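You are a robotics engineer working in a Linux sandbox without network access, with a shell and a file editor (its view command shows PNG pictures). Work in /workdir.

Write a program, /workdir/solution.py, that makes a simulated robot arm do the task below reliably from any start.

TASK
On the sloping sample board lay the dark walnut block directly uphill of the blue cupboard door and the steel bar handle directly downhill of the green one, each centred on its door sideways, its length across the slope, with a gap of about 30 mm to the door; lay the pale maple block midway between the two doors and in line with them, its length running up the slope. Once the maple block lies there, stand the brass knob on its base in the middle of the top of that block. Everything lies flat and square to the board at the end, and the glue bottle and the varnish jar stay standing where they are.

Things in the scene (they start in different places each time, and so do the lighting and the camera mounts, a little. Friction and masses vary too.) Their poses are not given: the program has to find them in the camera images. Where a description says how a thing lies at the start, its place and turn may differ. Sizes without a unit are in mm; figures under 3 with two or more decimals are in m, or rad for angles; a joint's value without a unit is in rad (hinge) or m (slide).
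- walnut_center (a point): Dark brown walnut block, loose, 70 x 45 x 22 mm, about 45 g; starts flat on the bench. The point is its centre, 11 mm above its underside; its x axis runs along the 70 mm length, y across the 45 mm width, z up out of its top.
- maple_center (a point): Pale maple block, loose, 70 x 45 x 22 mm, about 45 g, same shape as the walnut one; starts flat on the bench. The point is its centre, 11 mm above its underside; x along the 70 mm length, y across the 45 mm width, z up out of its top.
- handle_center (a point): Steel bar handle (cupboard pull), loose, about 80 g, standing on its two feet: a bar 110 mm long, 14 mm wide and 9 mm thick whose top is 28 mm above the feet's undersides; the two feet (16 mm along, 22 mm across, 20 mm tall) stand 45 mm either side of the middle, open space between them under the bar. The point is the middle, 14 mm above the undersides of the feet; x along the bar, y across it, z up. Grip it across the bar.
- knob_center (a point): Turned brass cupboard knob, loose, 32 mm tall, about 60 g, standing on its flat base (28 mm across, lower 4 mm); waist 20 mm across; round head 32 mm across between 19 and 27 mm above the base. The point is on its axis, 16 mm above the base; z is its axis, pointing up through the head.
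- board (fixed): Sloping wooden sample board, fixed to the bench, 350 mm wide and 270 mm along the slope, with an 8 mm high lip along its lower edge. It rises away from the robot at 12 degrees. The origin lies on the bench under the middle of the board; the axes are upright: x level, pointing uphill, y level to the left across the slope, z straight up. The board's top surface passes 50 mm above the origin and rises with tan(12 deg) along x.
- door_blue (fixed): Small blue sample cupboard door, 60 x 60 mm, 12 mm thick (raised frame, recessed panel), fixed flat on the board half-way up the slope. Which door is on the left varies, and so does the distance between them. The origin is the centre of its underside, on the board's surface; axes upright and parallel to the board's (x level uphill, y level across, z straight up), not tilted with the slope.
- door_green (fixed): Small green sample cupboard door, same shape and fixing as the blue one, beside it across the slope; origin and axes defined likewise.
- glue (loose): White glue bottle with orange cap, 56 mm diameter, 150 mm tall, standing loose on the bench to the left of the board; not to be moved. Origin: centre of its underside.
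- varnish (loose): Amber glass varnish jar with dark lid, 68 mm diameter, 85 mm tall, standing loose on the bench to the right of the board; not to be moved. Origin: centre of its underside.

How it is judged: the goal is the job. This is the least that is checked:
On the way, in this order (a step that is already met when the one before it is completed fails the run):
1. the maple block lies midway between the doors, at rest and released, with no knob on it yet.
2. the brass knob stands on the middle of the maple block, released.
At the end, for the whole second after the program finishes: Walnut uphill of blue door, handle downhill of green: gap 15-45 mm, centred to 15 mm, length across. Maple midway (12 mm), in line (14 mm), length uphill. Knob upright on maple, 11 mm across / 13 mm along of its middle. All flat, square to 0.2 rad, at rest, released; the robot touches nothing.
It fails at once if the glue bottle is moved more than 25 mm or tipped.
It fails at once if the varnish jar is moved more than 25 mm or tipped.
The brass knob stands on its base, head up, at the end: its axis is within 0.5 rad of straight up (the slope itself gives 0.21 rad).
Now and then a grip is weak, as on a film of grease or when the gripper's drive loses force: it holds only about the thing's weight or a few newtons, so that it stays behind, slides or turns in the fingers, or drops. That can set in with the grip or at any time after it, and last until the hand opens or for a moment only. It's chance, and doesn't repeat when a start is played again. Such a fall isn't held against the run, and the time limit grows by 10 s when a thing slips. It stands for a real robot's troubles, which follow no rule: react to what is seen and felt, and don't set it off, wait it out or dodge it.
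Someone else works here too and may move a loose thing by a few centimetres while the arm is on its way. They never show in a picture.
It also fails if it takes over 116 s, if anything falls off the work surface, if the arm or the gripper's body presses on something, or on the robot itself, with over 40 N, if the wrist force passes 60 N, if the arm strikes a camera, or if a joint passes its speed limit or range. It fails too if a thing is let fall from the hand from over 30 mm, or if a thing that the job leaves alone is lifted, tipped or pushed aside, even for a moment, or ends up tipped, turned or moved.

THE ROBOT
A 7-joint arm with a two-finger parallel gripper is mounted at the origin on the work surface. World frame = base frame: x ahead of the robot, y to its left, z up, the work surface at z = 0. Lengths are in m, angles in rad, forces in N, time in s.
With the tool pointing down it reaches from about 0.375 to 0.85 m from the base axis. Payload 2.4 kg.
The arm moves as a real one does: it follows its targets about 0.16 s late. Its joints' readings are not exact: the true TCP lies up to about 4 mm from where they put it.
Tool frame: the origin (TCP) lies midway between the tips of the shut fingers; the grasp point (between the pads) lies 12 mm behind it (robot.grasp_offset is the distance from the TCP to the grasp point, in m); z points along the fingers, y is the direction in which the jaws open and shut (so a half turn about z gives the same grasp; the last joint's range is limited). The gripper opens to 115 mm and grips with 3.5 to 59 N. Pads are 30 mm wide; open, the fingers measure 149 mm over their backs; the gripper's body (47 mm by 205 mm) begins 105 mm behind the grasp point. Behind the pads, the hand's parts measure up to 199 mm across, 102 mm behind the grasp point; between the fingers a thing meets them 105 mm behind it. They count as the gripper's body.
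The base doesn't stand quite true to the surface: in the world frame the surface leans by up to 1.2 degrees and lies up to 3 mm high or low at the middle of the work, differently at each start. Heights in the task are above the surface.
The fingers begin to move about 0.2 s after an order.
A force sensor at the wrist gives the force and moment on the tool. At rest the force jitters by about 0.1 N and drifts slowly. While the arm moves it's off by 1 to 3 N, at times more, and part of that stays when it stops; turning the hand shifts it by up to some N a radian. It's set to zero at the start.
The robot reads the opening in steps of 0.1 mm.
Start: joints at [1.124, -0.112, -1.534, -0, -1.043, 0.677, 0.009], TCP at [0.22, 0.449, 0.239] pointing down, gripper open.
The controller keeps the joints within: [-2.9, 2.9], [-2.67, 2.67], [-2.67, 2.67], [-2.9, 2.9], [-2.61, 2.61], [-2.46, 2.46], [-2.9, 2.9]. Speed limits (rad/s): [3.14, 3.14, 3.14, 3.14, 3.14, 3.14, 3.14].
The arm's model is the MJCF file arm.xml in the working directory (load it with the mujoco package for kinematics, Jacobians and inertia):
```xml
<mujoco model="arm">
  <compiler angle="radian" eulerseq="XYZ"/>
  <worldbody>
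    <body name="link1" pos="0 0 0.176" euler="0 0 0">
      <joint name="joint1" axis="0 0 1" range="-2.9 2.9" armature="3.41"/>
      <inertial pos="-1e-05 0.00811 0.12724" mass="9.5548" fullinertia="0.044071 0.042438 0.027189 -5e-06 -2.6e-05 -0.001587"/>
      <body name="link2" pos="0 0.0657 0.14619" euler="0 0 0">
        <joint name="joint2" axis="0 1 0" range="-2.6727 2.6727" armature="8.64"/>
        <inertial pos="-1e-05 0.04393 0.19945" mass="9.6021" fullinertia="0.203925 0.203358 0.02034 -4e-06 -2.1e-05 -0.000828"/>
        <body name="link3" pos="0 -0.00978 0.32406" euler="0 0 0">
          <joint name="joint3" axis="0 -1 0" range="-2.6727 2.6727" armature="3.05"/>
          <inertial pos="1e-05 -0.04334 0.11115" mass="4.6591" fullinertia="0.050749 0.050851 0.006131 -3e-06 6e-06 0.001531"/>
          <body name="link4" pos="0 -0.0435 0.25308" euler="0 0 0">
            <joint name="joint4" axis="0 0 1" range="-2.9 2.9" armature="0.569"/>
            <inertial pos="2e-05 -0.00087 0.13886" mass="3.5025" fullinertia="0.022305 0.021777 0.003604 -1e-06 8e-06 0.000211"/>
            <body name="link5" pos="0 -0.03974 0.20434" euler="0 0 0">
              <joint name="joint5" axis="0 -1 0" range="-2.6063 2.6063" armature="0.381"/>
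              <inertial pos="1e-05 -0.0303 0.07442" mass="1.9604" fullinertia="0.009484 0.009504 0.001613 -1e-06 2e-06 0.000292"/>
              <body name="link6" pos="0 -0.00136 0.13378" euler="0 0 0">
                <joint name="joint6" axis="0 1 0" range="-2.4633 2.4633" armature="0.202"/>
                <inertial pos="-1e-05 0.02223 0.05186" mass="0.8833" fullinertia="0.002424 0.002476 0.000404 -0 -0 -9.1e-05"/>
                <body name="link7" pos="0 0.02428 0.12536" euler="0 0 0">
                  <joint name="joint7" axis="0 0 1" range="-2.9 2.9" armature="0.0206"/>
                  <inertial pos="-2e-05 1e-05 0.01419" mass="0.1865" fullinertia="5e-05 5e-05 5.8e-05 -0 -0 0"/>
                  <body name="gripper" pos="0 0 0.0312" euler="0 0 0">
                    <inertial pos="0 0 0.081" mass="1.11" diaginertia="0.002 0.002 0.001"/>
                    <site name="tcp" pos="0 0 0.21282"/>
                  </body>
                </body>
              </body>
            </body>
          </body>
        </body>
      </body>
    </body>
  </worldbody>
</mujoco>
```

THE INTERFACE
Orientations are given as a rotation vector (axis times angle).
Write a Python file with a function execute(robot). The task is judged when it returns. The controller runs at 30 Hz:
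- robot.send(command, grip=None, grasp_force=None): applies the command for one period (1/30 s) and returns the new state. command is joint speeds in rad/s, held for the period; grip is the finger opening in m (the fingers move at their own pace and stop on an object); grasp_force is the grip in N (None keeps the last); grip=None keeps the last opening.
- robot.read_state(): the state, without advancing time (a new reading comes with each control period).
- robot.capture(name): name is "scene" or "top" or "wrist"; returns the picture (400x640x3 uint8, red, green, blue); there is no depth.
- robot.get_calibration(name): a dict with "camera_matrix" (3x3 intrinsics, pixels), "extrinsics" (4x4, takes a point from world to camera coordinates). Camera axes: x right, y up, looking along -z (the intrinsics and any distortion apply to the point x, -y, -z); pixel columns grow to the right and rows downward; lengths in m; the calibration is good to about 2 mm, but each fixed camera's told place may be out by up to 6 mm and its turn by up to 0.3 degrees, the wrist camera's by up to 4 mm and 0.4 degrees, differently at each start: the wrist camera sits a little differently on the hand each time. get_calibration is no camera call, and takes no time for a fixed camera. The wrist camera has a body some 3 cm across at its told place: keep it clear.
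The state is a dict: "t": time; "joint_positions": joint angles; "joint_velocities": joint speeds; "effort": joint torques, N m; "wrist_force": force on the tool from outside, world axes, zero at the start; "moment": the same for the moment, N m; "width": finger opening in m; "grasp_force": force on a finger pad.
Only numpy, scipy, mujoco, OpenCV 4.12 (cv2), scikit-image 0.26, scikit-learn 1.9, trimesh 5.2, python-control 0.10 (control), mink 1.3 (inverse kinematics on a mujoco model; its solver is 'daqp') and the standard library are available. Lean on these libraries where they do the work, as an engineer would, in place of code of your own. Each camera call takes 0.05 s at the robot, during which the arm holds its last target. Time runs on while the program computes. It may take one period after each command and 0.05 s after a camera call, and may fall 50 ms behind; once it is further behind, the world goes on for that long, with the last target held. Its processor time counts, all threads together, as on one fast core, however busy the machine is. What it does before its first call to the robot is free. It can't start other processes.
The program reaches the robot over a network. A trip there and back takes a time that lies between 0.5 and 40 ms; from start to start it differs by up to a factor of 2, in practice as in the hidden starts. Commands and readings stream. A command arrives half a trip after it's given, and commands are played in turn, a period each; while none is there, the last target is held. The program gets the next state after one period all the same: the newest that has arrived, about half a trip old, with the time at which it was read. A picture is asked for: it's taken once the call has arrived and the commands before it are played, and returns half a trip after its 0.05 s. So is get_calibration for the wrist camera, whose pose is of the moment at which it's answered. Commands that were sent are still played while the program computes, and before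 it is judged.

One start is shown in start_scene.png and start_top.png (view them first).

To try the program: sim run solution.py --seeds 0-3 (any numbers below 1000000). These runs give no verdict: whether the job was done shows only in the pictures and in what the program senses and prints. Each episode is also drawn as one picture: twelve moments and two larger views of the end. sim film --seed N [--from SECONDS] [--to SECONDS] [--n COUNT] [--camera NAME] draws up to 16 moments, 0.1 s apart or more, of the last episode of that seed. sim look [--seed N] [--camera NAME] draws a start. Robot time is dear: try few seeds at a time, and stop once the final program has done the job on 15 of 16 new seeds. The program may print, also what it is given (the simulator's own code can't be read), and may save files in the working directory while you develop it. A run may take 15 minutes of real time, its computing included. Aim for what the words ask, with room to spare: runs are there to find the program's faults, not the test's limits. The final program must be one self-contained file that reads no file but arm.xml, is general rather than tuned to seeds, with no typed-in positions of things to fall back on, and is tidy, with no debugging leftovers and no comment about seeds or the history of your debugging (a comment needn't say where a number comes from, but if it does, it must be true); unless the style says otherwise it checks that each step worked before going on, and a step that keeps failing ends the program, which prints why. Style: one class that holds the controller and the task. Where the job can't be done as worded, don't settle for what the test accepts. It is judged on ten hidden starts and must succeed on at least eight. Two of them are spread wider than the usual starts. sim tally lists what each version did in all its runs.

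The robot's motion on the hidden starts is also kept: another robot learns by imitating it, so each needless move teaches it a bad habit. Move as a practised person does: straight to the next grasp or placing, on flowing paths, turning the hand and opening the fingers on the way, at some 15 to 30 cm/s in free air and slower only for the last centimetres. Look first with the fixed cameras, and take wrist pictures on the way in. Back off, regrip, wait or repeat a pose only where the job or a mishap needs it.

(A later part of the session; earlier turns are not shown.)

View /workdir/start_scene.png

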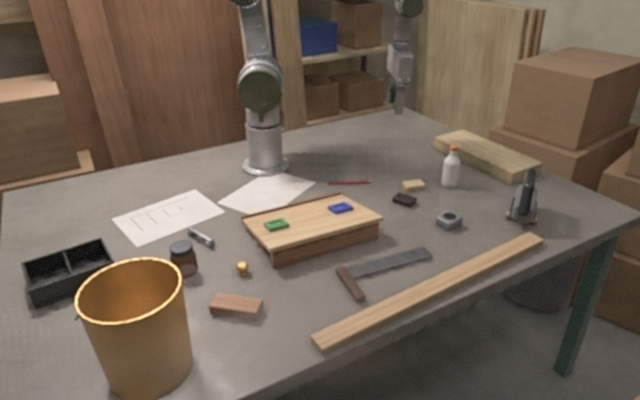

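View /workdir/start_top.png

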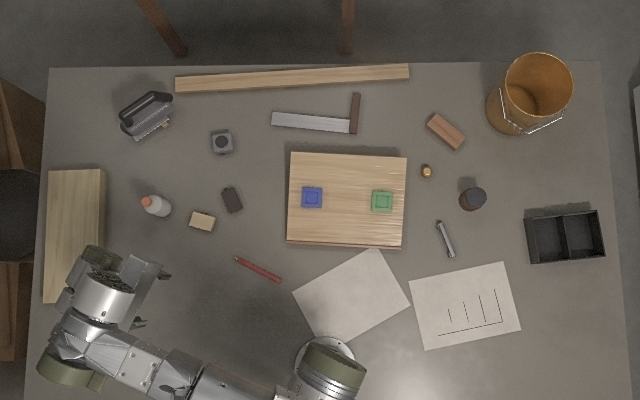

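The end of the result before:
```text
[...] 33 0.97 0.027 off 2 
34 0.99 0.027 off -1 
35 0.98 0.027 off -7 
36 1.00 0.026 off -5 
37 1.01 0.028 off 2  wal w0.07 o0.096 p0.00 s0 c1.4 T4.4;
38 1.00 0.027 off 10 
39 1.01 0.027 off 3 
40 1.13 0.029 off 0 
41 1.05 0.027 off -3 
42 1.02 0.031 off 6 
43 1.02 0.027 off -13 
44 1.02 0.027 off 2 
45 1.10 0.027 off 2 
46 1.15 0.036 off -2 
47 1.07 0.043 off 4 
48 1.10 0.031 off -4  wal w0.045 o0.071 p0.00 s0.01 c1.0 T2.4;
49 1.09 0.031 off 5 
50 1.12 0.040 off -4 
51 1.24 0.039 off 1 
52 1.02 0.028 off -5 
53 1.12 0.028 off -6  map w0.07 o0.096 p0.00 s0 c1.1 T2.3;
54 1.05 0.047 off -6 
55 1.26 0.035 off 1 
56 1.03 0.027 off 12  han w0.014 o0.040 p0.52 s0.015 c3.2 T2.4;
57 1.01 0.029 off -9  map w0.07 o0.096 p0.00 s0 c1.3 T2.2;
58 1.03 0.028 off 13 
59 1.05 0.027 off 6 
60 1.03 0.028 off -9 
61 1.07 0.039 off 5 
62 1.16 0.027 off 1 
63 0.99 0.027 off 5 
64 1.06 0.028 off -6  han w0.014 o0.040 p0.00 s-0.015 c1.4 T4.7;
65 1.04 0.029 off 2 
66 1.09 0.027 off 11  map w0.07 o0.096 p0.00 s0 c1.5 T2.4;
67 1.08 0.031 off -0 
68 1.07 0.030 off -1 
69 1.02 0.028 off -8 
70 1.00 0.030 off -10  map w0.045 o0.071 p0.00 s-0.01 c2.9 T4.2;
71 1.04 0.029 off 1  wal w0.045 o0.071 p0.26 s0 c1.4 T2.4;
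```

View /workdir/m2.png

```bash
cd /workdir; cat solution.py devtail.py > dev.py; sim run dev.py --seeds 1-2
```

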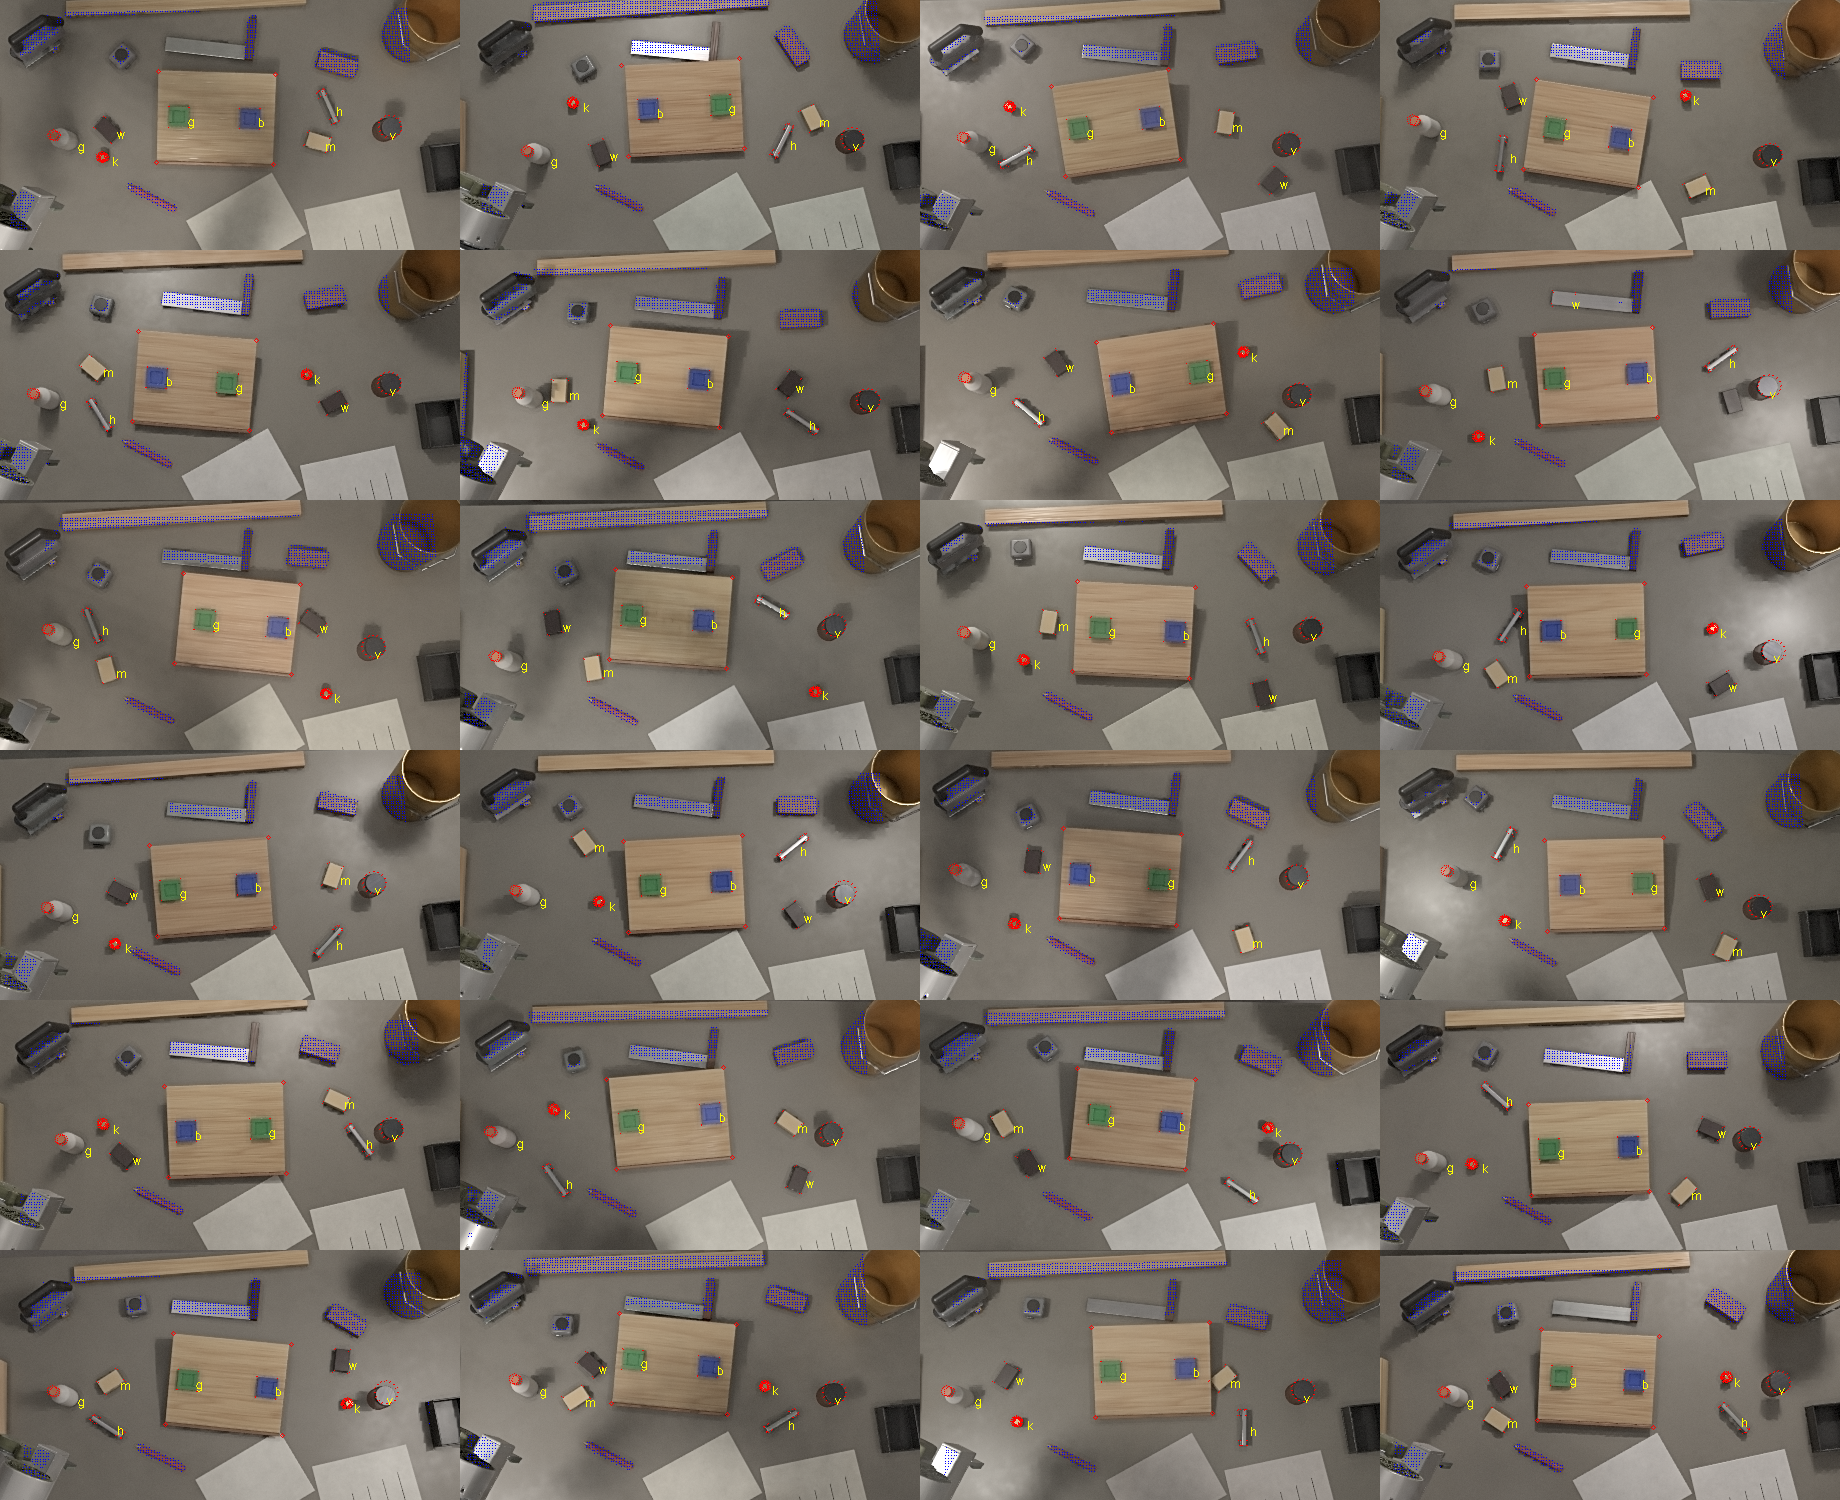

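```text
seed 1: ran (41.28 s, 2.83 s of it while the program computed)
  peaks (forces smoothed over 0.04 s; joint_speed as a share of its limit): {'wrist_N': 19.49, 'joint_speed': 0.53}
  printed:
       grasp walnut block [1.571 0.07  0.8  ] pitch 0.00 slide 0 open 0.096 cost 1.27
    9.5 s, walnut block: put down 1.1 mm, -0.2 mm and -0.00 rad from its place
       grasp handle [3.142 0.014 0.   ] pitch 0.00 slide 0 open 0.040 cost 0.67
    17.4 s, handle: put down 0.1 mm, -0.1 mm and 0.00 rad from its place
       grasp maple block [-1.571  0.07   0.8  ] pitch 0.00 slide 0 open 0.096 cost 1.28
    25.1 s, maple block: put down 0.1 mm, 0.4 mm and 0.02 rad from its place
       grasp knob [4.712 0.031 0.   ] pitch 0.00 slide 0 open 0.057 cost 0.05
    33.3 s, knob: not seen lying where it was put down
    Traceback (most recent call last):
      File "/workdir/dev.py", line 452, in run
        self._place(part)
        ~~~~~~~~~~~^^^^^^
      File "/workdir/dev.py", line 530, in _place
        raise InterruptedError("not seen lying where it was put down")
    InterruptedError: not seen lying where it was put down
    
    During handling of the above exception, another exception occurred:
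    
    Traceback (most recent call last):
      File "/workdir/dev.py", line 997, in execute
        try: j.run()
             ~~~~~^^
      File "/workdir/dev.py", line 455, in run
        self._recover(part)
        ~~~~~~~~~~~~~^^^^^^
      File "/workdir/dev.py", line 554, in _recover
        self._find_again(part)
        ~~~~~~~~~~~~~~~~^^^^^^
      File "/workdir/dev.py", line 841, in _find_again
        raise RuntimeError(f"the {part.name} is nowhere to be seen")
    RuntimeError: the knob is nowhere to be seen
    
    log 9d33
seed 2: ran (62.23 s, 5.92 s of it while the program computed)
  peaks (forces smoothed over 0.04 s; joint_speed as a share of its limit): {'wrist_N': 22.57, 'joint_speed': 0.51}; upsets: ['maple was moved 19 mm at 2.8 s']
  printed:
       grasp maple block [0.    0.045 0.   ] pitch 0.00 slide 0 open 0.071 cost 0.98
    9.5 s, maple block: put down 0.3 mm, 0.3 mm and 0.00 rad from its place
       grasp handle [0.    0.014 0.   ] pitch 0.00 slide 0 open 0.040 cost 0.67
    17.3 s, handle: put down 1.9 mm, -2.6 mm and -0.00 rad from its place
       grasp walnut block [0.    0.045 0.   ] pitch 0.00 slide 0 open 0.071 cost 0.32
    25.2 s, walnut block: put down 0.7 mm, -0.3 mm and -0.00 rad from its place
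       grasp knob [1.571 0.031 0.   ] pitch 0.00 slide 0 open 0.057 cost 0.05
    33.9 s, knob: put down -0.6 mm, 0.4 mm and 0.00 rad from its place
       grasp handle [0.    0.014 0.   ] pitch 0.00 slide 0 open 0.028 cost 0.98
    41.1 s, handle: put down -0.0 mm, -0.2 mm and 0.02 rad from its place
       grasp knob [1.571 0.031 0.   ] pitch 0.79 slide 0.006 open 0.045 cost 11.56
    45.7 s, knob: not where it was last seen
       grasp knob [3.927 0.031 0.   ] pitch 0.00 slide 0 open 0.057 cost 0.31
    50.5 s, knob: not where it was last seen
       grasp knob [2.749 0.031 0.   ] pitch 0.00 slide 0 open 0.057 cost 0.52
    54.6 s, knob: not where it was last seen
       grasp knob [1.571 0.031 0.   ] pitch 0.00 slide 0 open 0.057 cost 0.47
    57.6 s, knob: it has moved
       grasp knob [2.356 0.031 0.   ] pitch 0.00 slide 0 open 0.045 cost 5.05
    59.0 s, knob: not where it was last seen
    Traceback (most recent call last):
      File "/workdir/dev.py", line 997, in execute
        try: j.run()
             ~~~~~^^
      File "/workdir/dev.py", line 449, in run
        raise RuntimeError(f"the {part.name} is not in place after {MAX_TRIES} tries")
    RuntimeError: the knob is not in place after 5 tries
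    
    log ff90
seed 1 drawn, picture: /workdir/pics/film_15_1.png
seed 2 drawn, picture: /workdir/pics/film_15_2.png
2 run
```

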